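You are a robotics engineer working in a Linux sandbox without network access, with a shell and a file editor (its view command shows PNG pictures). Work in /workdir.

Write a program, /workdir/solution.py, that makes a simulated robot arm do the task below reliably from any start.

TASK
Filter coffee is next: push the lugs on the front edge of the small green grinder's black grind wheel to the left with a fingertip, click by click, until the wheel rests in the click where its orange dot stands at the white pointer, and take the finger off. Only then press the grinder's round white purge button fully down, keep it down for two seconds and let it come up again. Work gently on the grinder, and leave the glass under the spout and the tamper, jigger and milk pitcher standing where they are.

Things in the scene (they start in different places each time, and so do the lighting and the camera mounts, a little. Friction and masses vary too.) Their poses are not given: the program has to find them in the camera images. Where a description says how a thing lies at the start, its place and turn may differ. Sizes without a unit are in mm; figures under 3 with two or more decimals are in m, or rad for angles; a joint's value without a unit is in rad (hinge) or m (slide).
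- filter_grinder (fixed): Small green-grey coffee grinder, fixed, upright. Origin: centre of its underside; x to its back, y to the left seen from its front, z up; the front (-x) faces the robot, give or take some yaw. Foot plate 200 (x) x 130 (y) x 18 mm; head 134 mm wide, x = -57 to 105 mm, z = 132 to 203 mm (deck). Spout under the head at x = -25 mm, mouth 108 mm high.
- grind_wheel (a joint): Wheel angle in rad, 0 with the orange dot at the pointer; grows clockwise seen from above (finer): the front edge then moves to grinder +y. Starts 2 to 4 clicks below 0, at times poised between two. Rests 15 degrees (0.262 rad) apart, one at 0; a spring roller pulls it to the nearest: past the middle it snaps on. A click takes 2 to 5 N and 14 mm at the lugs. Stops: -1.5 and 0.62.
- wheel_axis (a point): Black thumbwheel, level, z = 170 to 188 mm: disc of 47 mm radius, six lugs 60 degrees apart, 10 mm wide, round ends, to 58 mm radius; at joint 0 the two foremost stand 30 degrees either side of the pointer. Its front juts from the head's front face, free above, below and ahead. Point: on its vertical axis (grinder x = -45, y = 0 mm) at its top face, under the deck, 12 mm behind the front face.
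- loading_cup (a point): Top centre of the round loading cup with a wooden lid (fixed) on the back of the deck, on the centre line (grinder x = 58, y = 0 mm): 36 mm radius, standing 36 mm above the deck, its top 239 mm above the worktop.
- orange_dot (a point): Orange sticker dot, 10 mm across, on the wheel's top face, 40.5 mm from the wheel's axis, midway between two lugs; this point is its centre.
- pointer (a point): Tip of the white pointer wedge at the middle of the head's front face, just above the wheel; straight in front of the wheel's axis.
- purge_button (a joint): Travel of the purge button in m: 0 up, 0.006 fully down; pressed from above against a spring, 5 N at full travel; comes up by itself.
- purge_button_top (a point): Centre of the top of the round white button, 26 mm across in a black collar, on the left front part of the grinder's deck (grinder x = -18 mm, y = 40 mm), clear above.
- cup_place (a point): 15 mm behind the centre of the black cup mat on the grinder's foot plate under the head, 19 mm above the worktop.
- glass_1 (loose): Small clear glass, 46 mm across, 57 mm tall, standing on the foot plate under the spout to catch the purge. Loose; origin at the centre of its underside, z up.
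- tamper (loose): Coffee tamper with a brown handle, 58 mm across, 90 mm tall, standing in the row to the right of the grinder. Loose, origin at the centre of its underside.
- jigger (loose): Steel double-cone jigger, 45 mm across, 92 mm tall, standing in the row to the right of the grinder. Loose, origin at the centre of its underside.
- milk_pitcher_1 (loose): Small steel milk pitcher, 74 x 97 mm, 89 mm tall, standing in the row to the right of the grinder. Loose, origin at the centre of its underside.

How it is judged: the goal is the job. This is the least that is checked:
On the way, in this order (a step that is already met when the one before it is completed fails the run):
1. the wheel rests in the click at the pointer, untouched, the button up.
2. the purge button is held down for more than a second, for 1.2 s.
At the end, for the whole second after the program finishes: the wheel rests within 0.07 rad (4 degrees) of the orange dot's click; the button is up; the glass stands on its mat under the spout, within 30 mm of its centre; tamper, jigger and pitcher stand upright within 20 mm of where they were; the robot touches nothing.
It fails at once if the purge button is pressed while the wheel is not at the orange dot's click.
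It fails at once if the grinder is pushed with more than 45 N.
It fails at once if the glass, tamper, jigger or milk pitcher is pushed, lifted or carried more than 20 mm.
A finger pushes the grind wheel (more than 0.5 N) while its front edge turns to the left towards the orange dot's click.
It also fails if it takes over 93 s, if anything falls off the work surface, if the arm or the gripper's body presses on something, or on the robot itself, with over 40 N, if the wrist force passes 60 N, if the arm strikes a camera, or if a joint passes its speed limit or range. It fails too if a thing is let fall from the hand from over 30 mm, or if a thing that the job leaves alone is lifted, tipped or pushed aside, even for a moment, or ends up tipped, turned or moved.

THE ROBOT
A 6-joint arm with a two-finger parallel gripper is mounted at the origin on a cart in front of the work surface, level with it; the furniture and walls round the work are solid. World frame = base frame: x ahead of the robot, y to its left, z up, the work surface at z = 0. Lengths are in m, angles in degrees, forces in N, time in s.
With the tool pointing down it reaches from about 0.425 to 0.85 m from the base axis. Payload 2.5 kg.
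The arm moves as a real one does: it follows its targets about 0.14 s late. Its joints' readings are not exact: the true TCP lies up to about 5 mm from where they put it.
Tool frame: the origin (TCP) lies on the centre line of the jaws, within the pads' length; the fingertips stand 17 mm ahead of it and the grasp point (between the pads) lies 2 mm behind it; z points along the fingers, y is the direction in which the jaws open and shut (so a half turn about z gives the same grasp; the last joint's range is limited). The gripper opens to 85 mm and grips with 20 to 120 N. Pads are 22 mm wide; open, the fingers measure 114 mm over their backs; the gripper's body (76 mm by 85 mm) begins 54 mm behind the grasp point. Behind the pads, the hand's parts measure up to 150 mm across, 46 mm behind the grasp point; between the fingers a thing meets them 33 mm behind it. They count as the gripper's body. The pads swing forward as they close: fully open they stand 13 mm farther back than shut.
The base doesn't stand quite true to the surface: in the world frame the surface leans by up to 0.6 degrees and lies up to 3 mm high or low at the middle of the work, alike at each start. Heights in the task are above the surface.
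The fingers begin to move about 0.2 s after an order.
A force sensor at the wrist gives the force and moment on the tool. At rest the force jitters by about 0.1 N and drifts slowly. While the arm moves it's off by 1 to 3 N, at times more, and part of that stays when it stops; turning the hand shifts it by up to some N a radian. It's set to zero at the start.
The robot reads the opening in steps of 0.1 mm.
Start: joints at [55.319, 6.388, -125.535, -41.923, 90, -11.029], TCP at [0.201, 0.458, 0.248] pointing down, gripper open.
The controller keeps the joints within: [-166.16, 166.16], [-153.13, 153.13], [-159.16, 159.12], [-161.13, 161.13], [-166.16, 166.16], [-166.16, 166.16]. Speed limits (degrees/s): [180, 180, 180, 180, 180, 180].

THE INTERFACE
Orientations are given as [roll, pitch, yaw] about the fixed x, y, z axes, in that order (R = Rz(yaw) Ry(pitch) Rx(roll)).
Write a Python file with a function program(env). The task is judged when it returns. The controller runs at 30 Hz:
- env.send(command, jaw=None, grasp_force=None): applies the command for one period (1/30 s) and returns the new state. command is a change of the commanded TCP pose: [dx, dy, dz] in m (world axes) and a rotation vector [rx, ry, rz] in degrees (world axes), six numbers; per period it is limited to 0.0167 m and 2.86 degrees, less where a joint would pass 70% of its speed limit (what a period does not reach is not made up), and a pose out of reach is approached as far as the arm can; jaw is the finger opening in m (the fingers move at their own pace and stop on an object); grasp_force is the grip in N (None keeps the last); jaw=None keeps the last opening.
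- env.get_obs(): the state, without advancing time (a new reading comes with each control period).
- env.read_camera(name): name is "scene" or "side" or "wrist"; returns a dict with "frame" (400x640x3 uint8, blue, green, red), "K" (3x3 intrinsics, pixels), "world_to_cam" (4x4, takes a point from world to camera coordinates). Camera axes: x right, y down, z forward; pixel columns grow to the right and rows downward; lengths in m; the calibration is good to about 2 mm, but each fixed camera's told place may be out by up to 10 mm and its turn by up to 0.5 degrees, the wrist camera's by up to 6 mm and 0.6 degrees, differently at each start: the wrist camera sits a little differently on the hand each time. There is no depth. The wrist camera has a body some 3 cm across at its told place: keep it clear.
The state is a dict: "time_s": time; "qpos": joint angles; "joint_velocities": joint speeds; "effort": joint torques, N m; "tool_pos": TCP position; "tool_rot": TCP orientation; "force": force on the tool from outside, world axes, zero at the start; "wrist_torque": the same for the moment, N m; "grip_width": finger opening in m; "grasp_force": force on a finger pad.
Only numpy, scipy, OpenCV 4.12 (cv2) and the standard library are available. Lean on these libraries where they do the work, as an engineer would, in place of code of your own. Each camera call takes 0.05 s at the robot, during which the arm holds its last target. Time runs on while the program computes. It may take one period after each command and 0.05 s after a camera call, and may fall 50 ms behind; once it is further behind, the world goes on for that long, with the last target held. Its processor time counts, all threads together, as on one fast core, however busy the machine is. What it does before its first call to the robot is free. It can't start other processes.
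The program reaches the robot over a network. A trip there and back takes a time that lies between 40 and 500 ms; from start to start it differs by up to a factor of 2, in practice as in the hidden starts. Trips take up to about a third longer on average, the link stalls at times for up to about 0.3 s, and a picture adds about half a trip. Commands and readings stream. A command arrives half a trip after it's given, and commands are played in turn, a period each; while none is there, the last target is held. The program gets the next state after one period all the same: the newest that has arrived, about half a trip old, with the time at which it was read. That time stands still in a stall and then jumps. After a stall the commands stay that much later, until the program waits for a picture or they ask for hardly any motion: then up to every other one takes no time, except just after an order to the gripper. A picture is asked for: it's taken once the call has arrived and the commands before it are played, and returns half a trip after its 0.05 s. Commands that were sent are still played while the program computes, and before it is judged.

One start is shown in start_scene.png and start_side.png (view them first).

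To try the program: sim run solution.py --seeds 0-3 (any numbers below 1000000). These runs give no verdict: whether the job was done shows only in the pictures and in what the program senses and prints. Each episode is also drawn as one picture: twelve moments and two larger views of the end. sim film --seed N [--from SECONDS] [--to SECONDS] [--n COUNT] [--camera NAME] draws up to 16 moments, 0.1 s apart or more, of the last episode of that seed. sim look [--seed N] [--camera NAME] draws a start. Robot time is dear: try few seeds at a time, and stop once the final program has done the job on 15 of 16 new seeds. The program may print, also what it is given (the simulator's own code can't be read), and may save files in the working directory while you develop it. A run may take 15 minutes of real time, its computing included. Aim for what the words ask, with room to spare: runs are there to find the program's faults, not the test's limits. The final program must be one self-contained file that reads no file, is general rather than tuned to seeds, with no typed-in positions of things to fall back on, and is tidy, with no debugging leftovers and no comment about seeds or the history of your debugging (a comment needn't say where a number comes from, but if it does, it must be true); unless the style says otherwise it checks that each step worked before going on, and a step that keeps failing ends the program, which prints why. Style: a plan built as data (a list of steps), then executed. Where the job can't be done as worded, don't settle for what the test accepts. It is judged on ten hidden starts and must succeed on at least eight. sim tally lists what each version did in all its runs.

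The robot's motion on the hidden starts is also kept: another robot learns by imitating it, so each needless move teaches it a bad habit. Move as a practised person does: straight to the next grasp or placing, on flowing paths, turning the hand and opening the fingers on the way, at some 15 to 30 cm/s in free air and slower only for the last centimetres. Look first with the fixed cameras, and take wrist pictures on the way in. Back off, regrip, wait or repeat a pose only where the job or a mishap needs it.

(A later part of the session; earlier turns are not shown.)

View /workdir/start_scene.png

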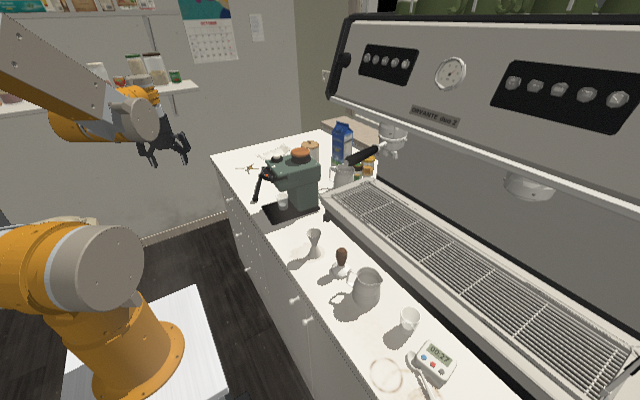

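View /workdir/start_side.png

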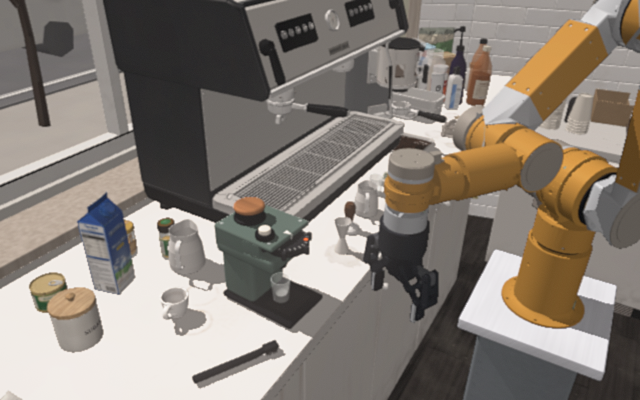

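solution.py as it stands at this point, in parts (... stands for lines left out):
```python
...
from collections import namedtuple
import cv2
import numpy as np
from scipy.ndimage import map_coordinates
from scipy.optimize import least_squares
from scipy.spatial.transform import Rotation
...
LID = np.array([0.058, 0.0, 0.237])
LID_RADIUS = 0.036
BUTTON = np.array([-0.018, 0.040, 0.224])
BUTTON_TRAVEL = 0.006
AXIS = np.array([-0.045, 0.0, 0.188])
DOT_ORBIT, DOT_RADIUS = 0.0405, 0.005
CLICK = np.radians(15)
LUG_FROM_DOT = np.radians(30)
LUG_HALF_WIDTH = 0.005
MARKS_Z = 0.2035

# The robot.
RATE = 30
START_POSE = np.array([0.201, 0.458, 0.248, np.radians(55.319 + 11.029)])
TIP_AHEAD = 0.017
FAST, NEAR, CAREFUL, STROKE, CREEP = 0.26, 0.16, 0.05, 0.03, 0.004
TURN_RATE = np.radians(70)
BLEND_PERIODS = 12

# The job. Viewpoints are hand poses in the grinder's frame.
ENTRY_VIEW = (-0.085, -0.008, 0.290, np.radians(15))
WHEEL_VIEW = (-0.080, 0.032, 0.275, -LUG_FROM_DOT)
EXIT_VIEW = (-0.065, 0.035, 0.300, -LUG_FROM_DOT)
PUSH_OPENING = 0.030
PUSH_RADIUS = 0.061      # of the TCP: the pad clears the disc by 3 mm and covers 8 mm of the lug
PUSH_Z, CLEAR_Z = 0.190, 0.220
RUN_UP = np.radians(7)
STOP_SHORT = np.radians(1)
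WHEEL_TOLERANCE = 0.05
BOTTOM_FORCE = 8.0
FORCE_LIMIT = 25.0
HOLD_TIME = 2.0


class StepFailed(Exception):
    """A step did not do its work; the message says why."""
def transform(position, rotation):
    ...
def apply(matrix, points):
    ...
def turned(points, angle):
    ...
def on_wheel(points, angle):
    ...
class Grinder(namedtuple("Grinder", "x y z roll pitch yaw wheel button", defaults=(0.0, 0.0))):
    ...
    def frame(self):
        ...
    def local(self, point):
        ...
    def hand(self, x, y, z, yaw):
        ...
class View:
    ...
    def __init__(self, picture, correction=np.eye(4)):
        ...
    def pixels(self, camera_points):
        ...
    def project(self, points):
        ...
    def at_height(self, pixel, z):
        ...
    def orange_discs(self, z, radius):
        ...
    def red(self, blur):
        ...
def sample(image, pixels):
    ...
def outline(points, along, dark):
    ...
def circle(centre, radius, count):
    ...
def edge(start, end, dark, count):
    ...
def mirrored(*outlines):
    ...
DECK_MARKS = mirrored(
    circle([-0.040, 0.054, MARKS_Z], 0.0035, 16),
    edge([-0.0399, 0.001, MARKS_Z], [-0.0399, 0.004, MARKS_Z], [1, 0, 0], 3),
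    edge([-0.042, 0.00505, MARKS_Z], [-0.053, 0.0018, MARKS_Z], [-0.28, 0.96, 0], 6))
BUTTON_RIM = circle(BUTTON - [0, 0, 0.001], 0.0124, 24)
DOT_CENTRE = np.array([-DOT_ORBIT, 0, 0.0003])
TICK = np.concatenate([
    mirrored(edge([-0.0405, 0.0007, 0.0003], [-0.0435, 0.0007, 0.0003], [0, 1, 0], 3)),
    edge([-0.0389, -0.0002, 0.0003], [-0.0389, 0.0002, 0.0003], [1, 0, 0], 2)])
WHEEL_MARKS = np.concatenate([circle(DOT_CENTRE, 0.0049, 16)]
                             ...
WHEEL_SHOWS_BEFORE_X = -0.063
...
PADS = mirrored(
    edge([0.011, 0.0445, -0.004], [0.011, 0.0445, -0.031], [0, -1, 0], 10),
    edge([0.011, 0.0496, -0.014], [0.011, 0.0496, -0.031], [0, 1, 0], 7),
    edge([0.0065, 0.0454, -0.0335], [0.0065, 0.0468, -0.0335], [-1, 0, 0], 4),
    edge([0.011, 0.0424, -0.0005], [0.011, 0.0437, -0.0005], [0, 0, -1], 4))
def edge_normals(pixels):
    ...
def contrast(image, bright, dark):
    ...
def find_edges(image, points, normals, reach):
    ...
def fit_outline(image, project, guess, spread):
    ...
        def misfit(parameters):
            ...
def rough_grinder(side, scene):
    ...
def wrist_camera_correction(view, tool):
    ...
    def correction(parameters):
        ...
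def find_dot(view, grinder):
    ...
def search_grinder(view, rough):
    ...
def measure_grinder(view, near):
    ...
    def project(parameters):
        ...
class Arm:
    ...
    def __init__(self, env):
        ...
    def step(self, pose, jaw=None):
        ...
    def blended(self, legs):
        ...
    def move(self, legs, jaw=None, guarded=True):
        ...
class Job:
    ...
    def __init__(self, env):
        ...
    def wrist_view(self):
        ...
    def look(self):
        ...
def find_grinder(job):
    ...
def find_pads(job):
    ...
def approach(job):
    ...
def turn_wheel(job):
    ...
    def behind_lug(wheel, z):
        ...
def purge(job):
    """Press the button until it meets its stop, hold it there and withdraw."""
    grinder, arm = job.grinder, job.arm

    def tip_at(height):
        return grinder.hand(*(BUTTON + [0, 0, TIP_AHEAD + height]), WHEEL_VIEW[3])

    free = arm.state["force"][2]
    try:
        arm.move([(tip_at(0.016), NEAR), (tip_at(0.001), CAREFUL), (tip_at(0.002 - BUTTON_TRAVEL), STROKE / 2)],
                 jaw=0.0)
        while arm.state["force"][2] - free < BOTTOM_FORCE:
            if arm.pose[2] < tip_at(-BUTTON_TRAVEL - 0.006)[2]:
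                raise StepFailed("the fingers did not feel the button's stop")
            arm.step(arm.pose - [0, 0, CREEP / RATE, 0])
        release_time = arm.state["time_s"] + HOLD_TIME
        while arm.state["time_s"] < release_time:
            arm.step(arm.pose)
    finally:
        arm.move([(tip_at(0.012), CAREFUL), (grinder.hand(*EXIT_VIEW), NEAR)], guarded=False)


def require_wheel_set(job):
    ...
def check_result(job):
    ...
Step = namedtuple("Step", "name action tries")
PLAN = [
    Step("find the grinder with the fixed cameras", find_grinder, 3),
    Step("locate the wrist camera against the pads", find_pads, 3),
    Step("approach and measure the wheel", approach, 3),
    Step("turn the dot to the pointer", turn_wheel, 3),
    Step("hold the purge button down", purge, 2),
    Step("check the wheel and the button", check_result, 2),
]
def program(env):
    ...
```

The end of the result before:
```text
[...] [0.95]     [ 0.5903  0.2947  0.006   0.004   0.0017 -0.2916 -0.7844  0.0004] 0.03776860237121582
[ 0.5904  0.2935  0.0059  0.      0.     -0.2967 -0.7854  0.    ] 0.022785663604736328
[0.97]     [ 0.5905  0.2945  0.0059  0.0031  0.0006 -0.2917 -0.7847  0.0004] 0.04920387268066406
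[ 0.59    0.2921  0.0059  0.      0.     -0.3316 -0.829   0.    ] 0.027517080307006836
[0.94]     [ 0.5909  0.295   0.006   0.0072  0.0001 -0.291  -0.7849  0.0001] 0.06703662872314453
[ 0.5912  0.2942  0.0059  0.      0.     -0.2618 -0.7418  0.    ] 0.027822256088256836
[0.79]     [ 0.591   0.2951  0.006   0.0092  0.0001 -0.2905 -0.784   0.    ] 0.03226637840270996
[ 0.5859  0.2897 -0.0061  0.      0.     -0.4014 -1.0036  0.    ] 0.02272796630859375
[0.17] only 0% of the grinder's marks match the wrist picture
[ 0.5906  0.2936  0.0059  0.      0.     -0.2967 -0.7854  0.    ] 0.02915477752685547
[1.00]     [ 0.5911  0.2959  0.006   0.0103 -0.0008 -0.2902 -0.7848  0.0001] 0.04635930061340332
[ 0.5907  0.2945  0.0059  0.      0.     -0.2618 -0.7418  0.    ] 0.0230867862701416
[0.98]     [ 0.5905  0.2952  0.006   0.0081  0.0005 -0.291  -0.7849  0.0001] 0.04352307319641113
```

```bash
cd /workdir; cat > wrap.txt <<'E'


_program = program
def program(env):
    import pickle, os
    L = {'s': [], 'p': [], 'g': []}
    global measure_grinder
    mg = measure_grinder
    def m2(v, n):
        g = mg(v, n); L['g'].append((len(L['s']), tuple(g))); print('  fit', np.round(g, 4), 'from', np.round(n, 4)[[0,1,2,5,6]]); return g
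    measure_grinder = m2
    class E:
        pose = START_POSE.copy()
        def get_obs(s): return env.get_obs()
        def send(s, c, **k):
            s.pose = s.pose + [*c[:3], np.radians(c[5])]
            o = env.send(c, **k); L['s'].append((s.pose, o)); return o
        def read_camera(s, n):
            r = env.read_camera(n); L['p'].append((n, len(L['s']), r, env.get_obs())); return r
    try: _program(E())
    finally:
        measure_grinder = mg
        n = len([f for f in os.listdir('d') if f.startswith('run')]); print('log', n)
        pickle.dump(L, open(f'd/run{n}.pkl', 'wb'))
E
cat > plot.py <<'E'
import sys,pickle,cv2,numpy as np
from solution import *
rows=[]
for n in sys.argv[1:]:
    L=pickle.load(open(f'd/run{n}.pkl','rb'));g=Grinder(*L['g'][0][1])
    t=np.array([o['time_s'] for _,o in L['s']]);P=np.array([g.local(o['tool_pos']) for _,o in L['s']]);F=np.array([o['force'] for _,o in L['s']])
    yaw=np.radians([o['tool_rot'][2] for _,o in L['s']]);Ft=turned(F,-yaw);th=-(yaw-g.yaw)-LUG_FROM_DOT
    im=np.full((300,1500,3),255,'u1');X=(t/max(t[-1],15)*1490).astype(int)
    for f in range(-5,21,5):cv2.line(im,(0,220-f*10),(1500,220-f*10),(200,200,200));cv2.putText(im,str(f),(0,220-f*10),0,.4,(0,0,0))
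    for s in range(int(t[-1])+1):cv2.putText(im,str(s),(int(s/max(t[-1],15)*1490),295),0,.4,(0,0,0))
    for v,c in [(Ft[:,0],(0,0,255)),(Ft[:,1],(0,160,0)),(Ft[:,2],(255,0,0)),(np.degrees(th)/3+15,(0,0,0)),((P[:,2]-.19)*200,(200,0,200))]:
        cv2.polylines(im,[np.c_[X,np.clip(220-v*10,0,299)].astype('i4')],False,c)
    cv2.putText(im,n,(40,20),0,.6,(0,0,0));rows.append(im)
cv2.imwrite('d/plot.png',np.vstack(rows))
E
cat solution.py wrap.txt > dev.py; sim run dev.py --seeds 0-0; python3 plot.py 0
```

View /workdir/d/plot.png

```text
seed 0: ran (15.54 s)
  peaks (forces smoothed over 0.04 s; joint_speed as a share of its limit): {'wrist_N': 20.24, 'joint_speed': 0.18}
  printed:
      fit [ 5.909e-01  2.954e-01  6.100e-03  8.800e-03 -2.000e-04 -2.908e-01
     -7.851e-01  6.000e-04] from [ 0.5905  0.2934  0.0059 -0.2967 -0.7854]
      fit [ 5.922e-01  2.954e-01  6.400e-03  9.700e-03 -5.700e-03 -2.899e-01
      5.000e-04  1.000e-04] from [ 0.5909  0.2954  0.0061 -0.2908 -0.7851]
      fit [ 5.926e-01  2.958e-01  6.500e-03  1.090e-02 -7.000e-03 -2.883e-01
      2.200e-03  4.000e-04] from [ 5.922e-01  2.954e-01  6.400e-03 -2.899e-01  5.000e-04]
    done: the dot rests +0.1 degrees from the pointer, the button is up
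    log 0
seed 0 drawn, picture: /workdir/pics/film_3_0.png
1 run
```

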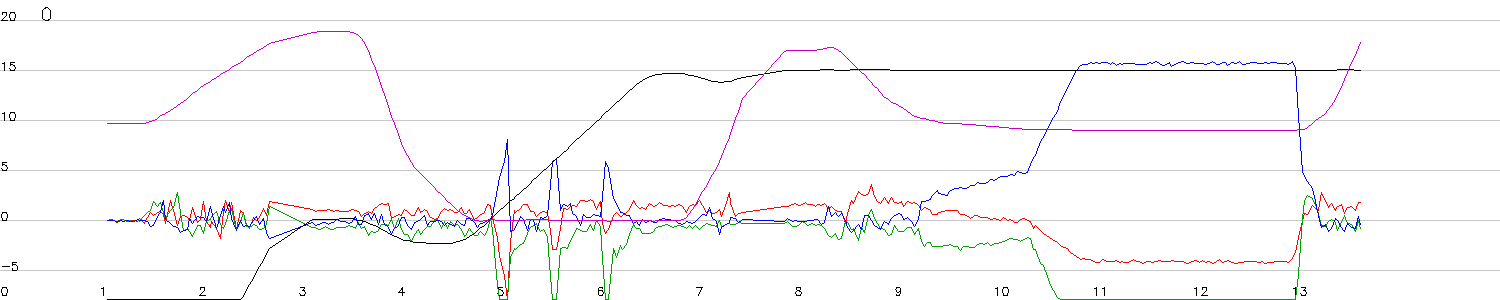

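```bash
cd /workdir; cat > dump.py <<'E'
import sys,pickle,numpy as np
from solution import *
np.set_printoptions(precision=1,suppress=True,linewidth=200,floatmode='fixed')
L=pickle.load(open(f'd/run{sys.argv[1]}.pkl','rb'));g=Grinder(*L['g'][0][1])
for c,o in L['s']:
    if any(float(a)<o['time_s']<float(b) for a,b in zip(sys.argv[2::2],sys.argv[3::2])):
        yaw=np.radians(o['tool_rot'][2]);print('%.2f'%o['time_s'],'cmd',g.local(c[:3])*1e3,'pos',g.local(o['tool_pos'])*1e3,'th %.1f'%np.degrees(g.yaw-yaw-LUG_FROM_DOT),'F',turned(o['force'],-yaw),'M',turned(o['wrist_torque'],-yaw)*10,'w %.1f %.1f'%(o['grip_width']*1e3,o['grasp_force']),o['tool_rot'][:2]*10)
E
python3 dump.py 0 4.7 6.5 9.1 11
```

```bash
cd /workdir; sim film --seed 0 --from 4.4 --to 11 --n 16 --camera wrist
```

```text
4.72 cmd [-106.8   -0.9  190.0] pos [-105.6  -12.5  191.2] th -50.0 F [ 1.1 -0.8  0.1] M [-0.3 -0.3 -0.1] w 30.0 0.0 [1799.8    0.6]
4.78 cmd [-106.8    0.1  190.0] pos [-106.3  -11.7  190.0] th -49.0 F [ 0.0 -1.5 -0.3] M [-0.3 -0.2 -0.2] w 30.0 0.0 [1799.5    1.3]
4.81 cmd [-106.7    1.1  190.0] pos [-106.6  -11.0  189.5] th -48.2 F [ 0.3 -1.5 -0.7] M [-0.4 -0.0 -0.1] w 30.0 0.0 [1799.4    1.5]
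4.84 cmd [-106.7    2.1  190.0] pos [-106.6  -10.0  189.5] th -47.4 F [ 0.6 -1.1 -0.3] M [-0.4 -0.2  0.1] w 30.0 0.0 [1799.5    1.3]
4.88 cmd [-106.7    3.1  190.0] pos [-106.6   -8.9  189.6] th -46.5 F [ 0.8 -1.5 -0.3] M [-0.5 -0.2 -0.1] w 30.0 0.0 [1799.7    0.8]
4.91 cmd [-106.6    4.1  190.0] pos [-106.5   -7.8  189.9] th -45.7 F [ 1.5 -1.0 -0.0] M [-0.3 -0.3 -0.2] w 30.0 0.0 [1799.9    0.2]
4.93 cmd [-106.6    5.1  190.0] pos [-106.5   -7.0  190.0] th -45.0 F [1.4 0.2 0.2] M [-0.3 -0.1  0.0] w 30.0 0.0 [-1799.9    -0.2]
4.96 cmd [-106.5    6.1  190.0] pos [-106.4   -6.1  190.2] th -44.3 F [ 0.1 -0.9  0.4] M [-1.7  1.2 -0.2] w 30.0 0.6 [-1799.8    -0.6]
5.01 cmd [-106.4    7.0  190.0] pos [-106.2   -5.5  189.9] th -42.9 F [-1.7 -6.5  3.1] M [-11.0   5.7  -0.8] w 30.0 2.6 [1798.6   -0.9]
5.03 cmd [-106.2    8.0  190.0] pos [-106.0   -5.2  189.9] th -42.2 F [-3.7 -8.3  4.2] M [-15.4   9.4  -1.4] w 30.0 3.6 [1798.0   -1.1]
5.08 cmd [-106.1    9.0  190.0] pos [-105.8   -4.6  189.8] th -41.0 F [ -5.5 -11.9   5.9] M [-22.2  12.1  -1.9] w 30.0 5.3 [1796.6   -1.5]
5.11 cmd [-105.9   10.0  190.0] pos [-105.6   -4.1  189.7] th -40.1 F [ -8.3 -14.1   8.1] M [-27.0  15.9  -2.3] w 30.0 6.4 [1795.8   -1.7]
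5.14 cmd [-105.8   11.0  190.0] pos [-106.0   -2.3  189.8] th -39.2 F [-2.2 -3.7 -1.2] M [-3.8  2.0 -0.3] w 30.0 0.8 [1798.2   -0.9]
5.17 cmd [-105.6   12.0  190.0] pos [-106.4   -0.5  189.9] th -38.4 F [ 0.9 -2.8 -0.9] M [-2.0 -1.1  0.0] w 30.0 0.6 [1799.3   -0.8]
5.19 cmd [-105.4   13.0  190.0] pos [-106.5    0.1  189.9] th -38.0 F [ 0.8 -3.0 -0.7] M [-2.1 -1.4 -0.1] w 30.0 0.5 [1799.3   -0.8]
5.24 cmd [-105.2   13.9  190.0] pos [-106.3    1.7  190.0] th -36.6 F [ 1.2 -2.4  0.3] M [-1.8  0.6 -0.3] w 30.0 0.3 [1799.6   -0.8]
5.27 cmd [-104.9   14.9  190.0] pos [-106.4    2.4  189.9] th -36.0 F [ 1.6 -2.4  0.1] M [-1.4  0.0 -0.1] w 30.0 0.2 [1799.6   -0.8]
5.31 cmd [-104.7   15.9  190.0] pos [-106.4    3.9  190.0] th -34.8 F [ 1.6 -1.4 -1.0] M [-0.1 -0.3 -0.1] w 30.0 0.0 [1799.9   -0.8]
5.34 cmd [-104.4   16.8  190.0] pos [-106.3    5.0  190.1] th -33.9 F [ 0.9 -0.7  0.1] M [-0.2 -0.1 -0.1] w 30.0 0.0 [-1799.9    -0.8]
5.38 cmd [-104.1   17.8  190.0] pos [-106.1    6.0  190.1] th -33.0 F [ 0.8 -0.5  0.1] M [-0.1 -0.3 -0.1] w 30.0 0.0 [-1799.9    -0.9]
5.40 cmd [-103.8   18.8  190.0] pos [-106.1    6.7  190.1] th -32.3 F [ 0.3 -0.4 -1.1] M [-0.5 -0.3 -0.1] w 30.0 0.0 [-1799.9    -0.8]
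5.44 cmd [-103.5   19.7  190.0] pos [-105.9    7.9  190.1] th -31.2 F [ 0.7 -1.1  0.3] M [-0.3 -0.3 -0.1] w 30.0 0.0 [-1799.9    -0.8]
5.47 cmd [-103.2   20.6  190.0] pos [-105.8    8.9  190.0] th -30.2 F [ 0.9 -0.9  0.1] M [-0.3 -0.3 -0.1] w 30.0 0.0 [-1799.9    -0.8]
5.51 cmd [-102.9   21.6  190.0] pos [-105.6    9.9  190.0] th -29.3 F [ 0.6 -1.6  0.4] M [-0.9 -0.1 -0.1] w 30.0 0.2 [-1800.0    -0.8]
5.54 cmd [-102.5   22.5  190.0] pos [-105.3   10.4  189.9] th -28.3 F [-1.0 -5.7  3.6] M [-10.5   3.5  -0.7] w 30.0 2.4 [1799.2   -1.1]
5.57 cmd [-102.1   23.4  190.0] pos [-105.1   10.8  189.8] th -27.6 F [-2.9 -9.4  5.8] M [-16.7   6.7  -1.2] w 30.0 3.9 [1798.7   -1.2]
5.60 cmd [-101.7   24.4  190.0] pos [-104.9   11.5  189.7] th -26.7 F [-2.9 -9.3  6.1] M [-16.8   6.7  -1.4] w 30.0 3.7 [1798.4   -1.1]
5.64 cmd [-101.3   25.3  190.0] pos [-104.7   13.4  189.9] th -25.6 F [-0.9 -2.8  1.0] M [-4.6  2.6 -0.6] w 30.0 1.2 [1799.6   -0.8]
5.67 cmd [-100.9   26.2  190.0] pos [-104.6   14.4  189.8] th -24.7 F [ 1.2 -2.7  1.6] M [-4.4  0.4 -0.4] w 30.0 0.9 [1799.4   -1.0]
5.71 cmd [-100.5   27.1  190.0] pos [-104.3   15.5  189.9] th -23.7 F [ 1.0 -2.9  1.3] M [-3.1  1.7 -0.4] w 30.0 0.7 [1799.8   -0.7]
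5.74 cmd [-100.1   28.0  190.0] pos [-104.1   16.5  189.9] th -22.8 F [ 1.3 -2.1  1.6] M [-2.5  0.5 -0.3] w 30.0 0.5 [1799.8   -0.7]
5.77 cmd [-99.6  28.9 190.0] pos [-103.9   17.3  189.9] th -22.1 F [ 1.5 -1.8  0.6] M [-1.9  0.4 -0.2] w 30.0 0.4 [1799.9   -0.7]
5.81 cmd [-99.1  29.8 190.0] pos [-103.5   18.5  189.9] th -21.0 F [ 1.4 -0.9  0.4] M [-0.8  0.1 -0.2] w 30.0 0.1 [-1800.0    -0.7]
5.84 cmd [-98.6  30.6 190.0] pos [-103.1   19.5  189.9] th -20.0 F [ 2.0 -1.0 -0.6] M [-0.4 -0.3 -0.1] w 30.0 0.0 [-1800.0    -0.7]
5.88 cmd [-98.1  31.5 190.0] pos [-102.8   20.4  189.9] th -19.1 F [ 1.9 -1.2  0.5] M [-0.3 -0.4 -0.3] w 30.0 0.0 [-1800.0    -0.7]
5.91 cmd [-97.6  32.3 190.0] pos [-102.4   21.4  189.8] th -18.2 F [ 1.9 -1.2  0.2] M [-0.4 -0.4 -0.3] w 30.0 0.0 [-1800.0    -0.7]
5.94 cmd [-97.1  33.2 190.0] pos [-102.1   22.3  189.8] th -17.3 F [ 2.0 -0.4  0.3] M [-0.3 -0.5 -0.2] w 30.0 0.0 [-1800.0    -0.7]
5.97 cmd [-96.5  34.0 190.0] pos [-101.7   23.2  189.8] th -16.3 F [ 1.9 -1.1  0.6] M [-0.3 -0.3 -0.1] w 30.0 0.0 [-1800.0    -0.7]
6.01 cmd [-96.0  34.8 190.0] pos [-101.3   24.1  189.8] th -15.4 F [ 1.1 -0.1  0.4] M [-0.4 -0.4 -0.2] w 30.0 0.0 [-1800.0    -0.7]
6.04 cmd [-95.5  35.6 190.0] pos [-100.9   25.0  189.8] th -14.5 F [ 1.9 -0.6  0.3] M [-0.3 -0.3 -0.2] w 30.0 0.0 [-1800.0    -0.7]
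6.07 cmd [-95.0  36.3 190.0] pos [-100.6   25.5  189.7] th -13.8 F [-0.4 -3.8  2.3] M [-8.1  2.1 -0.7] w 30.0 2.0 [1799.6   -0.9]
6.10 cmd [-94.5  36.9 190.0] pos [-100.2   26.0  189.5] th -12.8 F [-1.4 -8.4  5.9] M [-17.5   4.3  -1.1] w 30.0 4.1 [1799.0   -1.0]
6.12 cmd [-94.2  37.4 190.0] pos [-99.9  26.5 189.5] th -12.1 F [-1.0 -8.5  5.2] M [-15.9   3.2  -1.1] w 30.0 3.5 [1798.9   -1.0]
6.17 cmd [-93.9  37.8 190.0] pos [-99.2  28.4 189.7] th -10.8 F [ 0.5 -2.8  2.2] M [-3.9  0.7 -0.5] w 30.0 1.0 [1799.7   -0.6]
6.21 cmd [-93.7  38.1 190.0] pos [-98.7  29.2 189.6] th -9.8 F [ 0.7 -3.8  1.7] M [-4.6  0.3 -0.5] w 30.0 1.0 [1799.7   -0.7]
6.24 cmd [-93.6  38.2 190.0] pos [-98.2  30.2 189.7] th -8.9 F [ 0.3 -2.6  0.8] M [-3.1  0.9 -0.4] w 30.0 0.7 [1799.9   -0.6]
6.27 cmd [-93.5  38.3 190.0] pos [-97.8  30.9 189.7] th -8.2 F [ 0.5 -3.0  0.7] M [-2.7  0.5 -0.2] w 30.0 0.5 [1799.9   -0.6]
6.31 cmd [-93.5  38.3 190.0] pos [-97.2  32.0 189.7] th -7.1 F [ 0.7 -2.4  0.4] M [-1.7  0.3 -0.4] w 30.0 0.3 [1800.0   -0.6]
6.34 cmd [-93.5  38.3 190.0] pos [-96.6  32.8 189.7] th -6.2 F [ 1.1 -1.5  0.5] M [-0.9 -0.2 -0.2] w 30.0 0.2 [-1800.0    -0.6]
6.38 cmd [-93.5  38.3 190.0] pos [-96.1  33.6 189.6] th -5.3 F [ 1.9 -0.5 -0.4] M [-0.3 -0.5 -0.2] w 30.0 0.0 [-1800.0    -0.6]
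6.41 cmd [-93.5  38.3 190.1] pos [-95.6  34.4 189.6] th -4.5 F [ 1.5 -0.8 -0.2] M [-0.4 -0.6 -0.2] w 30.0 0.0 [1800.0   -0.6]
6.44 cmd [-93.5  38.3 190.4] pos [-95.1  35.0 189.6] th -3.7 F [ 1.2 -0.9 -0.6] M [-0.3 -0.7 -0.2] w 30.0 0.0 [1800.0   -0.6]
6.47 cmd [-93.6  38.2 191.0] pos [-94.8  35.5 189.6] th -3.2 F [ 1.3 -1.3  0.0] M [-0.2 -0.5 -0.2] w 30.0 0.0 [-1800.0    -0.6]
9.13 cmd [-18.1  40.1 237.4] pos [-18.6  40.3 244.2] th -0.1 F [ 1.9 -0.8  0.3] M [-0.3 -0.4 -0.3] w 0.0 0.0 [-1799.6    -0.0]
9.18 cmd [-18.1  40.1 237.3] pos [-18.7  40.2 242.8] th -0.1 F [ 1.6 -0.8 -0.2] M [-0.2 -0.5 -0.2] w 0.0 0.0 [1800.0    0.1]
9.21 cmd [-18.1  40.1 237.3] pos [-18.8  40.1 241.9] th -0.1 F [ 1.7 -1.5 -0.6] M [-0.4 -0.6 -0.3] w 0.0 0.0 [1799.9    0.2]
9.24 cmd [-18.1  40.1 237.2] pos [-18.7  40.2 241.3] th -0.1 F [ 1.4 -0.8  0.1] M [-0.4 -0.4 -0.1] w 0.0 0.3 [1799.9    0.2]
9.28 cmd [-18.1  40.1 237.2] pos [-18.7  40.2 240.9] th -0.1 F [ 0.9 -2.1  1.8] M [-3.3  0.8 -0.2] w -0.0 0.8 [-1799.8     0.1]
9.31 cmd [-18.1  40.1 237.2] pos [-18.6  40.3 240.6] th -0.1 F [ 1.3 -2.7  1.8] M [-4.0  0.4 -0.1] w -0.0 0.8 [-1799.5    -0.1]
9.33 cmd [-18.1  40.1 237.1] pos [-18.6  40.3 240.4] th -0.1 F [ 1.1 -2.2  2.0] M [-4.0  0.7 -0.1] w -0.0 0.9 [-1799.4    -0.1]
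9.37 cmd [-18.1  40.1 237.0] pos [-18.6  40.3 239.9] th -0.1 F [ 1.0 -2.3  2.1] M [-4.1  1.0 -0.1] w -0.0 1.0 [-1799.3    -0.1]
9.39 cmd [-18.1  40.1 236.8] pos [-18.6  40.3 239.6] th -0.1 F [ 0.6 -2.7  2.4] M [-4.1  0.9 -0.2] w -0.0 1.1 [-1799.4    -0.1]
9.44 cmd [-18.1  40.1 236.7] pos [-18.6  40.3 239.0] th -0.1 F [ 0.6 -2.6  3.0] M [-4.4  0.9 -0.1] w -0.0 1.3 [-1799.4    -0.1]
9.45 cmd [-18.1  40.1 236.6] pos [-18.5  40.3 239.0] th -0.1 F [ 0.8 -2.6  2.7] M [-4.2  1.0 -0.1] w -0.0 1.3 [-1799.4    -0.1]
9.45 cmd [-18.1  40.1 236.4] pos [-18.5  40.3 239.0] th -0.1 F [ 0.8 -2.6  2.7] M [-4.2  1.0 -0.1] w -0.0 1.3 [-1799.4    -0.1]
9.54 cmd [-18.1  40.1 236.3] pos [-18.5  40.3 238.4] th -0.1 F [ 1.0 -2.6  2.5] M [-4.3  0.9 -0.1] w -0.0 1.5 [-1799.4    -0.1]
9.56 cmd [-18.1  40.1 236.2] pos [-18.5  40.3 238.3] th -0.1 F [ 0.9 -2.5  2.9] M [-4.4  0.9 -0.2] w -0.0 1.5 [-1799.4    -0.1]
9.61 cmd [-18.1  40.1 236.0] pos [-18.5  40.3 238.2] th -0.1 F [ 0.9 -2.6  3.2] M [-4.5  1.6 -0.1] w -0.0 1.5 [-1799.4    -0.0]
9.64 cmd [-18.1  40.1 235.9] pos [-18.5  40.3 238.1] th -0.1 F [ 0.9 -2.7  3.1] M [-4.7  1.8 -0.2] w -0.0 1.6 [-1799.3     0.0]
9.67 cmd [-18.1  40.1 235.8] pos [-18.5  40.3 238.0] th -0.1 F [ 0.5 -3.0  3.2] M [-4.5  1.9 -0.2] w -0.0 1.6 [-1799.4     0.1]
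9.70 cmd [-18.1  40.1 235.6] pos [-18.5  40.3 237.9] th -0.1 F [ 0.5 -2.7  3.2] M [-4.2  2.0 -0.2] w -0.0 1.6 [-1799.4     0.1]
9.73 cmd [-18.1  40.1 235.5] pos [-18.5  40.3 237.8] th -0.1 F [ 0.4 -2.6  3.1] M [-4.1  2.1 -0.1] w -0.0 1.6 [-1799.4     0.1]
9.77 cmd [-18.1  40.1 235.4] pos [-18.5  40.3 237.7] th -0.1 F [ 0.2 -2.7  3.4] M [-4.1  2.2 -0.2] w -0.0 1.7 [-1799.4     0.1]
9.81 cmd [-18.1  40.1 235.2] pos [-18.5  40.3 237.5] th -0.1 F [ 0.5 -2.7  3.4] M [-3.8  2.2 -0.1] w -0.0 1.7 [-1799.4     0.1]
9.84 cmd [-18.1  40.1 235.1] pos [-18.5  40.3 237.4] th -0.1 F [ 0.5 -2.4  3.8] M [-3.7  2.2 -0.2] w -0.0 1.8 [-1799.4     0.2]
9.88 cmd [-18.1  40.1 235.0] pos [-18.5  40.3 237.2] th -0.1 F [ 0.2 -2.4  3.7] M [-3.5  2.2 -0.1] w -0.0 1.8 [-1799.4     0.2]
9.91 cmd [-18.1  40.1 234.8] pos [-18.5  40.3 237.1] th -0.1 F [ 0.2 -2.4  3.7] M [-3.5  2.2 -0.1] w -0.0 1.8 [-1799.4     0.2]
9.94 cmd [-18.1  40.1 234.7] pos [-18.5  40.3 236.9] th -0.1 F [ 0.2 -2.2  3.8] M [-3.5  2.3 -0.2] w -0.0 1.9 [-1799.4     0.2]
9.97 cmd [-18.1  40.1 234.6] pos [-18.5  40.3 236.8] th -0.1 F [ 0.0 -2.6  4.0] M [-3.5  2.3 -0.2] w -0.0 1.9 [-1799.4     0.2]
10.01 cmd [-18.1  40.1 234.4] pos [-18.5  40.3 236.7] th -0.1 F [ 0.1 -2.4  3.9] M [-3.5  2.4 -0.1] w -0.0 2.0 [-1799.4     0.2]
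10.04 cmd [-18.1  40.1 234.3] pos [-18.5  40.3 236.5] th -0.1 F [ 0.0 -2.3  4.1] M [-3.5  2.7 -0.2] w -0.0 2.0 [-1799.4     0.3]
10.07 cmd [-18.1  40.1 234.2] pos [-18.5  40.3 236.4] th -0.1 F [-0.0 -2.3  4.3] M [-3.1  2.6 -0.1] w -0.0 2.1 [-1799.4     0.3]
10.10 cmd [-18.1  40.1 234.0] pos [-18.5  40.3 236.3] th -0.1 F [ 0.2 -2.2  4.4] M [-3.2  2.6 -0.1] w -0.0 2.1 [-1799.4     0.3]
10.14 cmd [-18.1  40.1 233.9] pos [-18.5  40.3 236.1] th -0.1 F [-0.1 -1.9  4.3] M [-3.0  2.5 -0.1] w -0.0 2.1 [-1799.4     0.3]
10.18 cmd [-18.1  40.1 233.8] pos [-18.5  40.3 236.0] th -0.1 F [ 0.0 -1.8  4.5] M [-2.9  2.8 -0.2] w -0.0 2.2 [-1799.4     0.3]
10.21 cmd [-18.1  40.1 233.6] pos [-18.5  40.3 235.8] th -0.1 F [-0.2 -1.9  4.4] M [-2.6  2.9 -0.3] w -0.0 2.2 [-1799.4     0.2]
10.24 cmd [-18.1  40.1 233.5] pos [-18.5  40.3 235.7] th -0.1 F [-0.2 -1.9  4.8] M [-2.5  3.0 -0.1] w -0.0 2.2 [-1799.4     0.2]
10.28 cmd [-18.1  40.1 233.4] pos [-18.5  40.3 235.6] th -0.1 F [ 0.0 -2.1  4.8] M [-2.4  3.2 -0.1] w -0.0 2.3 [-1799.4     0.2]
10.31 cmd [-18.1  40.1 233.2] pos [-18.5  40.3 235.4] th -0.1 F [ 0.1 -2.0  4.6] M [-2.5  3.1 -0.2] w -0.0 2.3 [-1799.4     0.2]
10.34 cmd [-18.1  40.1 233.1] pos [-18.5  40.3 235.3] th -0.1 F [-0.0 -1.8  4.7] M [-2.2  3.1 -0.1] w -0.0 2.4 [-1799.4     0.2]
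10.38 cmd [-18.1  40.1 233.0] pos [-18.5  40.3 235.2] th -0.1 F [-0.1 -1.9  5.6] M [-2.5  3.5 -0.3] w -0.0 2.8 [-1799.4     0.2]
10.41 cmd [-18.1  40.1 232.8] pos [-18.5  40.3 235.2] th -0.1 F [-0.8 -3.0  6.2] M [-4.7  4.5 -0.2] w -0.0 3.0 [-1799.3     0.1]
10.43 cmd [-18.1  40.1 232.7] pos [-18.5  40.3 235.2] th -0.1 F [-0.5 -2.9  6.4] M [-4.8  4.2 -0.2] w -0.0 3.1 [-1799.3     0.1]
10.47 cmd [-18.1  40.1 232.6] pos [-18.5  40.3 235.1] th -0.1 F [-1.0 -4.3  7.9] M [-7.6  5.4 -0.2] w -0.0 3.8 [-1799.2    -0.0]
10.50 cmd [-18.1  40.1 232.4] pos [-18.5  40.3 235.1] th -0.1 F [-1.3 -4.6  8.2] M [-8.5  5.7 -0.2] w -0.0 3.9 [-1799.1    -0.1]
10.53 cmd [-18.1  40.1 232.4] pos [-18.5  40.3 235.1] th -0.1 F [-1.6 -5.3  8.9] M [-10.0   6.2  -0.3] w -0.0 4.4 [-1799.0    -0.1]
10.57 cmd [-18.1  40.1 232.4] pos [-18.4  40.4 235.1] th -0.1 F [-1.7 -6.2  9.4] M [-11.3   6.7  -0.1] w -0.0 4.6 [-1798.9    -0.2]
10.61 cmd [-18.1  40.1 232.4] pos [-18.4  40.4 235.1] th -0.1 F [-2.0 -7.1 10.3] M [-13.3   7.4  -0.1] w -0.0 5.1 [-1798.8    -0.2]
10.64 cmd [-18.1  40.1 232.4] pos [-18.4  40.4 235.1] th -0.1 F [-2.2 -7.8 10.9] M [-14.6   7.7  -0.2] w -0.0 5.4 [-1798.7    -0.3]
10.68 cmd [-18.1  40.1 232.4] pos [-18.4  40.4 235.0] th -0.1 F [-2.5 -8.2 11.9] M [-16.0   8.2  -0.1] w -0.0 5.8 [-1798.7    -0.3]
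10.71 cmd [-18.1  40.1 232.4] pos [-18.4  40.4 235.0] th -0.1 F [-2.7 -9.0 12.3] M [-17.4   8.8  -0.0] w 0.0 6.1 [-1798.6    -0.4]
10.74 cmd [-18.1  40.1 232.4] pos [-18.4  40.4 235.0] th -0.1 F [-2.8 -9.7 13.1] M [-18.7   9.2  -0.2] w 0.0 6.4 [-1798.5    -0.4]
10.78 cmd [-18.1  40.1 232.4] pos [-18.4  40.4 235.0] th -0.1 F [ -3.3 -10.3  13.7] M [-20.2   9.8  -0.1] w 0.0 6.8 [-1798.4    -0.5]
10.81 cmd [-18.1  40.1 232.4] pos [-18.4  40.4 235.0] th -0.1 F [ -3.5 -11.1  14.5] M [-21.5  10.1  -0.1] w 0.0 7.1 [-1798.3    -0.5]
10.84 cmd [-18.1  40.1 232.4] pos [-18.4  40.5 235.0] th -0.1 F [ -3.7 -11.5  14.9] M [-22.8  10.6  -0.1] w 0.0 7.4 [-1798.3    -0.6]
10.88 cmd [-18.1  40.1 232.4] pos [-18.3  40.5 235.0] th -0.1 F [ -3.9 -11.8  15.4] M [-23.4  11.2  -0.1] w 0.0 7.6 [-1798.2    -0.6]
10.91 cmd [-18.1  40.1 232.4] pos [-18.3  40.5 235.0] th -0.1 F [ -3.8 -11.9  15.5] M [-23.8  11.2  -0.1] w 0.0 7.7 [-1798.2    -0.7]
10.93 cmd [-18.1  40.1 232.4] pos [-18.3  40.5 235.0] th -0.1 F [ -3.9 -12.2  15.5] M [-24.1  11.4  -0.2] w 0.0 7.7 [-1798.2    -0.7]
10.97 cmd [-18.1  40.1 232.4] pos [-18.3  40.5 235.0] th -0.1 F [ -4.0 -12.4  15.7] M [-24.2  11.6  -0.1] w 0.0 7.7 [-1798.1    -0.7]
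```

```text
picture: /workdir/pics/part_0_0.png
```

View /workdir/pics/part_0_0.png

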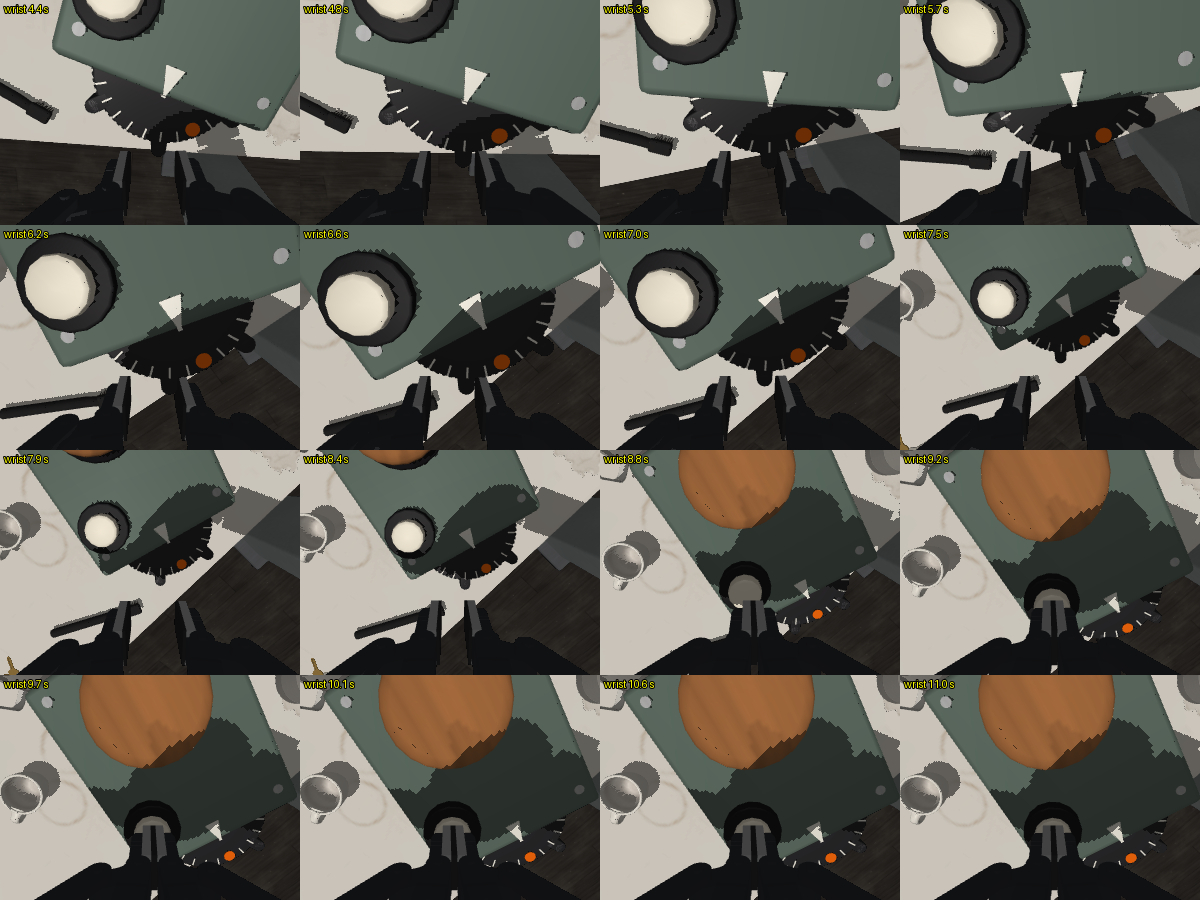

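```bash
cd /workdir; python3 - <<'E'
s=open('solution.py').read()
a=s.index("    free = arm.state[\"force\"][2]");b=s.index("    finally:\n        arm.move([(tip_at(0.012)")
s=s[:a]+'''    def lean():
        """Sink for a period, never aiming far below the measured hand: that bounds the force."""
        room = arm.pose[2] - (arm.state["tool_pos"][2] - PRESS_LEAD)
        arm.step(arm.pose - [0, 0, np.clip(room, 0, CREEP / RATE), 0])

    free = arm.state["force"][2]
    try:
        arm.move([(tip_at(0.016), NEAR), (tip_at(0.001), CAREFUL), (tip_at(-BUTTON_TRAVEL - 0.001), STROKE)],
                 jaw=0.0)
        deadline = arm.state["time_s"] + 4.0
        while arm.state["force"][2] - free < BOTTOM_FORCE:
            if arm.state["time_s"] > deadline:
                raise StepFailed("the fingers did not feel the button's stop")
            lean()
        if abs(arm.state["tool_pos"][2] - tip_at(-BUTTON_TRAVEL)[2]) > BUTTON_TRAVEL / 2:
            raise StepFailed("the fingers stopped at the wrong height for a pressed button")
        release_time = arm.state["time_s"] + HOLD_TIME
        while arm.state["time_s"] < release_time:
            lean()
'''+s[b:]
s=s.replace("BOTTOM_FORCE = 8.0","PRESS_LEAD = 0.0016      # the arm gives by about 1 mm for 6 N\nBOTTOM_FORCE = 6.5").replace("0.05, 0.03, 0.004","0.05, 0.013, 0.004")
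open('solution.py','w').write(s)
E
sed -i "s/^def program(env):/def program(env):\n    np.set_printoptions(suppress=True, linewidth=200)/" wrap.txt
cat solution.py wrap.txt > dev.py; sim run dev.py --seeds 0-0; python3 plot.py 0 1; python3 dump.py 1 5 6.3
```

View /workdir/d/plot.png

```text
seed 0: ran (17.68 s, 0.05 s of it while the program computed)
  peaks (forces smoothed over 0.04 s; joint_speed as a share of its limit): {'wrist_N': 14.85, 'joint_speed': 0.18}
  printed:
      fit [ 0.5909  0.2954  0.0061  0.0088 -0.0002 -0.2908 -0.7851  0.0006] from [ 0.5905  0.2934  0.0059 -0.2967 -0.7854]
      fit [ 0.5921  0.2955  0.0063  0.0099 -0.005  -0.2894  0.0012  0.0001] from [ 0.5909  0.2954  0.0061 -0.2908 -0.7851]
      fit [ 0.5925  0.2957  0.0064  0.0097 -0.007  -0.288   0.0017  0.0006] from [ 0.5921  0.2955  0.0063 -0.2894  0.0012]
    done: the dot rests +0.1 degrees from the pointer, the button is up
    log 1
seed 0 drawn, picture: /workdir/pics/film_4_0.png
1 run
5.01 cmd [-106.6   -4.7  190.0] pos [-106.3   -9.7  190.5] th -48.1 F [ 1.1 -1.1 -0.1] M [-0.3 -0.1  0.0] w 30.0 0.0 [-1799.8    -0.4]
5.03 cmd [-106.6   -4.2  190.0] pos [-106.3   -9.3  190.6] th -47.8 F [ 0.9 -1.0 -0.4] M [-0.4 -0.1 -0.1] w 30.0 0.0 [-1799.7    -0.6]
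5.08 cmd [-106.7   -3.8  190.0] pos [-106.3   -8.6  190.7] th -47.3 F [ 0.8 -1.3 -0.7] M [-0.5 -0.3 -0.1] w 30.0 0.0 [-1799.6    -0.9]
5.11 cmd [-106.7   -3.4  190.0] pos [-106.3   -8.1  190.8] th -46.9 F [ 0.1 -0.9 -0.3] M [-0.2 -0.1 -0.0] w 30.0 0.0 [-1799.5    -1.2]
5.14 cmd [-106.7   -3.0  190.0] pos [-106.4   -7.6  190.8] th -46.5 F [-0.1 -1.2 -1.1] M [-0.5 -0.2 -0.0] w 30.0 0.0 [-1799.5    -1.1]
5.17 cmd [-106.7   -2.5  190.0] pos [-106.5   -7.3  190.7] th -46.1 F [ 0.4 -1.9 -0.3] M [-0.4 -0.1 -0.0] w 30.0 0.0 [-1799.6    -1.0]
5.19 cmd [-106.8   -2.1  190.0] pos [-106.5   -7.1  190.7] th -45.9 F [ 0.3 -1.8 -0.1] M [-0.5 -0.1 -0.1] w 30.0 0.0 [-1799.6    -0.8]
5.24 cmd [-106.8   -1.7  190.0] pos [-106.7   -6.5  190.5] th -45.3 F [ 0.9 -1.5  0.2] M [-0.4 -0.3 -0.2] w 30.0 0.0 [-1799.7    -0.5]
5.27 cmd [-106.8   -1.2  190.0] pos [-106.7   -6.3  190.5] th -45.0 F [ 1.0 -2.6  0.5] M [-2.6  0.1 -0.1] w 30.0 0.6 [1799.9   -0.6]
5.31 cmd [-106.8   -0.8  190.0] pos [-106.6   -6.1  190.4] th -44.5 F [ 0.0 -3.8  0.7] M [-5.5  1.9 -0.5] w 30.0 1.3 [1799.5   -0.6]
5.34 cmd [-106.8   -0.4  190.0] pos [-106.5   -5.9  190.4] th -44.1 F [-1.0 -4.5  2.3] M [-8.0  3.4 -0.7] w 30.0 1.9 [1799.1   -0.6]
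5.38 cmd [-106.8    0.1  190.0] pos [-106.4   -5.7  190.4] th -43.7 F [-1.7 -5.3  2.9] M [-10.1   4.3  -0.8] w 30.0 2.4 [1798.7   -0.7]
5.40 cmd [-106.8    0.5  190.0] pos [-106.4   -5.5  190.3] th -43.4 F [-2.5 -6.1  2.8] M [-12.4   5.3  -1.0] w 30.0 2.9 [1798.4   -0.8]
5.44 cmd [-106.8    0.9  190.0] pos [-106.3   -5.2  190.3] th -42.9 F [-3.3 -8.2  4.8] M [-15.3   7.2  -1.2] w 30.0 3.6 [1797.9   -0.9]
5.47 cmd [-106.8    1.4  190.0] pos [-106.2   -5.0  190.2] th -42.5 F [-3.9 -9.2  5.4] M [-17.5   8.4  -1.4] w 30.0 4.2 [1797.5   -1.0]
5.51 cmd [-106.8    1.8  190.0] pos [-106.2   -4.8  190.2] th -42.0 F [ -4.6 -10.7   6.2] M [-19.9   9.7  -1.5] w 30.0 4.7 [1797.0   -1.1]
5.54 cmd [-106.8    2.2  190.0] pos [-106.1   -4.6  190.2] th -41.6 F [ -5.0 -11.4   7.0] M [-22.2  11.1  -1.8] w 30.0 5.3 [1796.6   -1.2]
5.57 cmd [-106.7    2.7  190.0] pos [-106.0   -4.5  190.1] th -41.3 F [ -5.9 -12.6   7.7] M [-23.9  12.1  -2.0] w 30.0 5.7 [1796.3   -1.3]
5.60 cmd [-106.7    3.1  190.0] pos [-106.0   -4.2  190.1] th -40.9 F [ -5.9 -12.9   7.8] M [-24.3  12.4  -2.2] w 30.0 5.6 [1796.1   -1.4]
5.64 cmd [-106.7    3.5  190.0] pos [-106.6   -2.2  190.3] th -40.5 F [-0.9 -2.1  0.9] M [-3.8  2.7 -0.6] w 30.0 1.0 [1799.1   -0.5]
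5.67 cmd [-106.7    4.0  190.0] pos [-106.9   -1.3  190.4] th -40.1 F [ 2.0 -1.5  0.2] M [-2.3 -2.1 -0.1] w 30.0 0.6 [1799.5   -0.5]
5.71 cmd [-106.6    4.4  190.0] pos [-106.9   -0.8  190.4] th -39.7 F [ 1.0 -2.7  0.4] M [-2.7  0.7 -0.3] w 30.0 0.6 [1799.7   -0.4]
5.74 cmd [-106.6    4.8  190.0] pos [-106.9   -0.4  190.3] th -39.3 F [ 1.3 -2.5  1.5] M [-3.1 -0.0 -0.2] w 30.0 0.6 [1799.7   -0.3]
5.77 cmd [-106.6    5.3  190.0] pos [-107.0    0.1  190.3] th -39.0 F [ 1.6 -2.1  0.3] M [-2.3 -0.6 -0.2] w 30.0 0.5 [1799.8   -0.4]
5.81 cmd [-106.5    5.7  190.0] pos [-107.0    0.7  190.4] th -38.5 F [ 1.7 -1.2  0.0] M [-1.5 -1.4 -0.1] w 30.0 0.3 [1799.9   -0.3]
5.84 cmd [-106.5    6.1  190.0] pos [-107.0    1.2  190.3] th -38.1 F [ 1.9 -1.6 -0.3] M [-1.4 -1.0  0.0] w 30.0 0.3 [1800.0   -0.3]
5.88 cmd [-106.4    6.6  190.0] pos [-107.1    1.7  190.4] th -37.7 F [ 1.7 -1.6  0.4] M [-1.0 -1.0 -0.2] w 30.0 0.2 [-1799.9    -0.2]
5.91 cmd [-106.4    7.0  190.0] pos [-107.2    2.2  190.3] th -37.3 F [ 1.5 -1.3  0.2] M [-0.8 -0.7 -0.2] w 30.0 0.1 [-1799.8    -0.1]
5.94 cmd [-106.3    7.4  190.0] pos [-107.3    2.7  190.3] th -36.9 F [ 1.6 -0.8  0.1] M [-0.4 -0.5 -0.2] w 30.0 0.0 [-1799.7     0.1]
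5.97 cmd [-106.3    7.9  190.0] pos [-107.3    3.1  190.3] th -36.5 F [ 1.3 -1.2  0.3] M [-0.3 -0.2 -0.1] w 30.0 0.0 [-1799.7     0.2]
6.01 cmd [-106.2    8.3  190.0] pos [-107.3    3.5  190.2] th -36.1 F [ 1.0 -0.3  0.2] M [-0.4 -0.2 -0.2] w 30.0 0.0 [-1799.7     0.2]
6.04 cmd [-106.2    8.7  190.0] pos [-107.3    3.9  190.2] th -35.7 F [ 1.4 -0.8  0.1] M [-0.2 -0.3 -0.2] w 30.0 0.0 [-1799.8     0.2]
6.07 cmd [-106.1    9.1  190.0] pos [-107.2    4.3  190.2] th -35.4 F [ 0.9 -0.3  0.2] M [-0.2 -0.3 -0.2] w 30.0 0.0 [-1799.8     0.2]
6.10 cmd [-106.0    9.6  190.0] pos [-107.2    4.7  190.3] th -35.0 F [ 1.1 -0.2  0.0] M [-0.4 -0.3 -0.2] w 30.0 0.0 [-1799.8     0.2]
6.12 cmd [-106.0   10.0  190.0] pos [-107.2    5.0  190.3] th -34.7 F [ 0.8 -0.5 -0.2] M [-0.4 -0.3 -0.2] w 30.0 0.0 [-1799.7     0.2]
6.17 cmd [-105.9   10.4  190.0] pos [-107.1    5.6  190.3] th -34.1 F [ 0.7 -1.0  0.6] M [-0.3 -0.4 -0.2] w 30.0 0.0 [-1799.8     0.2]
6.21 cmd [-105.8   10.9  190.0] pos [-107.0    6.1  190.3] th -33.7 F [ 0.8 -1.3  0.1] M [-0.4 -0.4 -0.2] w 30.0 0.0 [-1799.8     0.2]
6.24 cmd [-105.8   11.3  190.0] pos [-107.0    6.5  190.3] th -33.3 F [ 0.6 -1.1 -0.1] M [-0.5 -0.2 -0.1] w 30.0 0.0 [-1799.8     0.2]
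6.27 cmd [-105.7   11.7  190.0] pos [-106.9    6.8  190.3] th -33.0 F [ 0.6 -1.5 -0.2] M [-0.4 -0.3 -0.1] w 30.0 0.0 [-1799.8     0.2]
```

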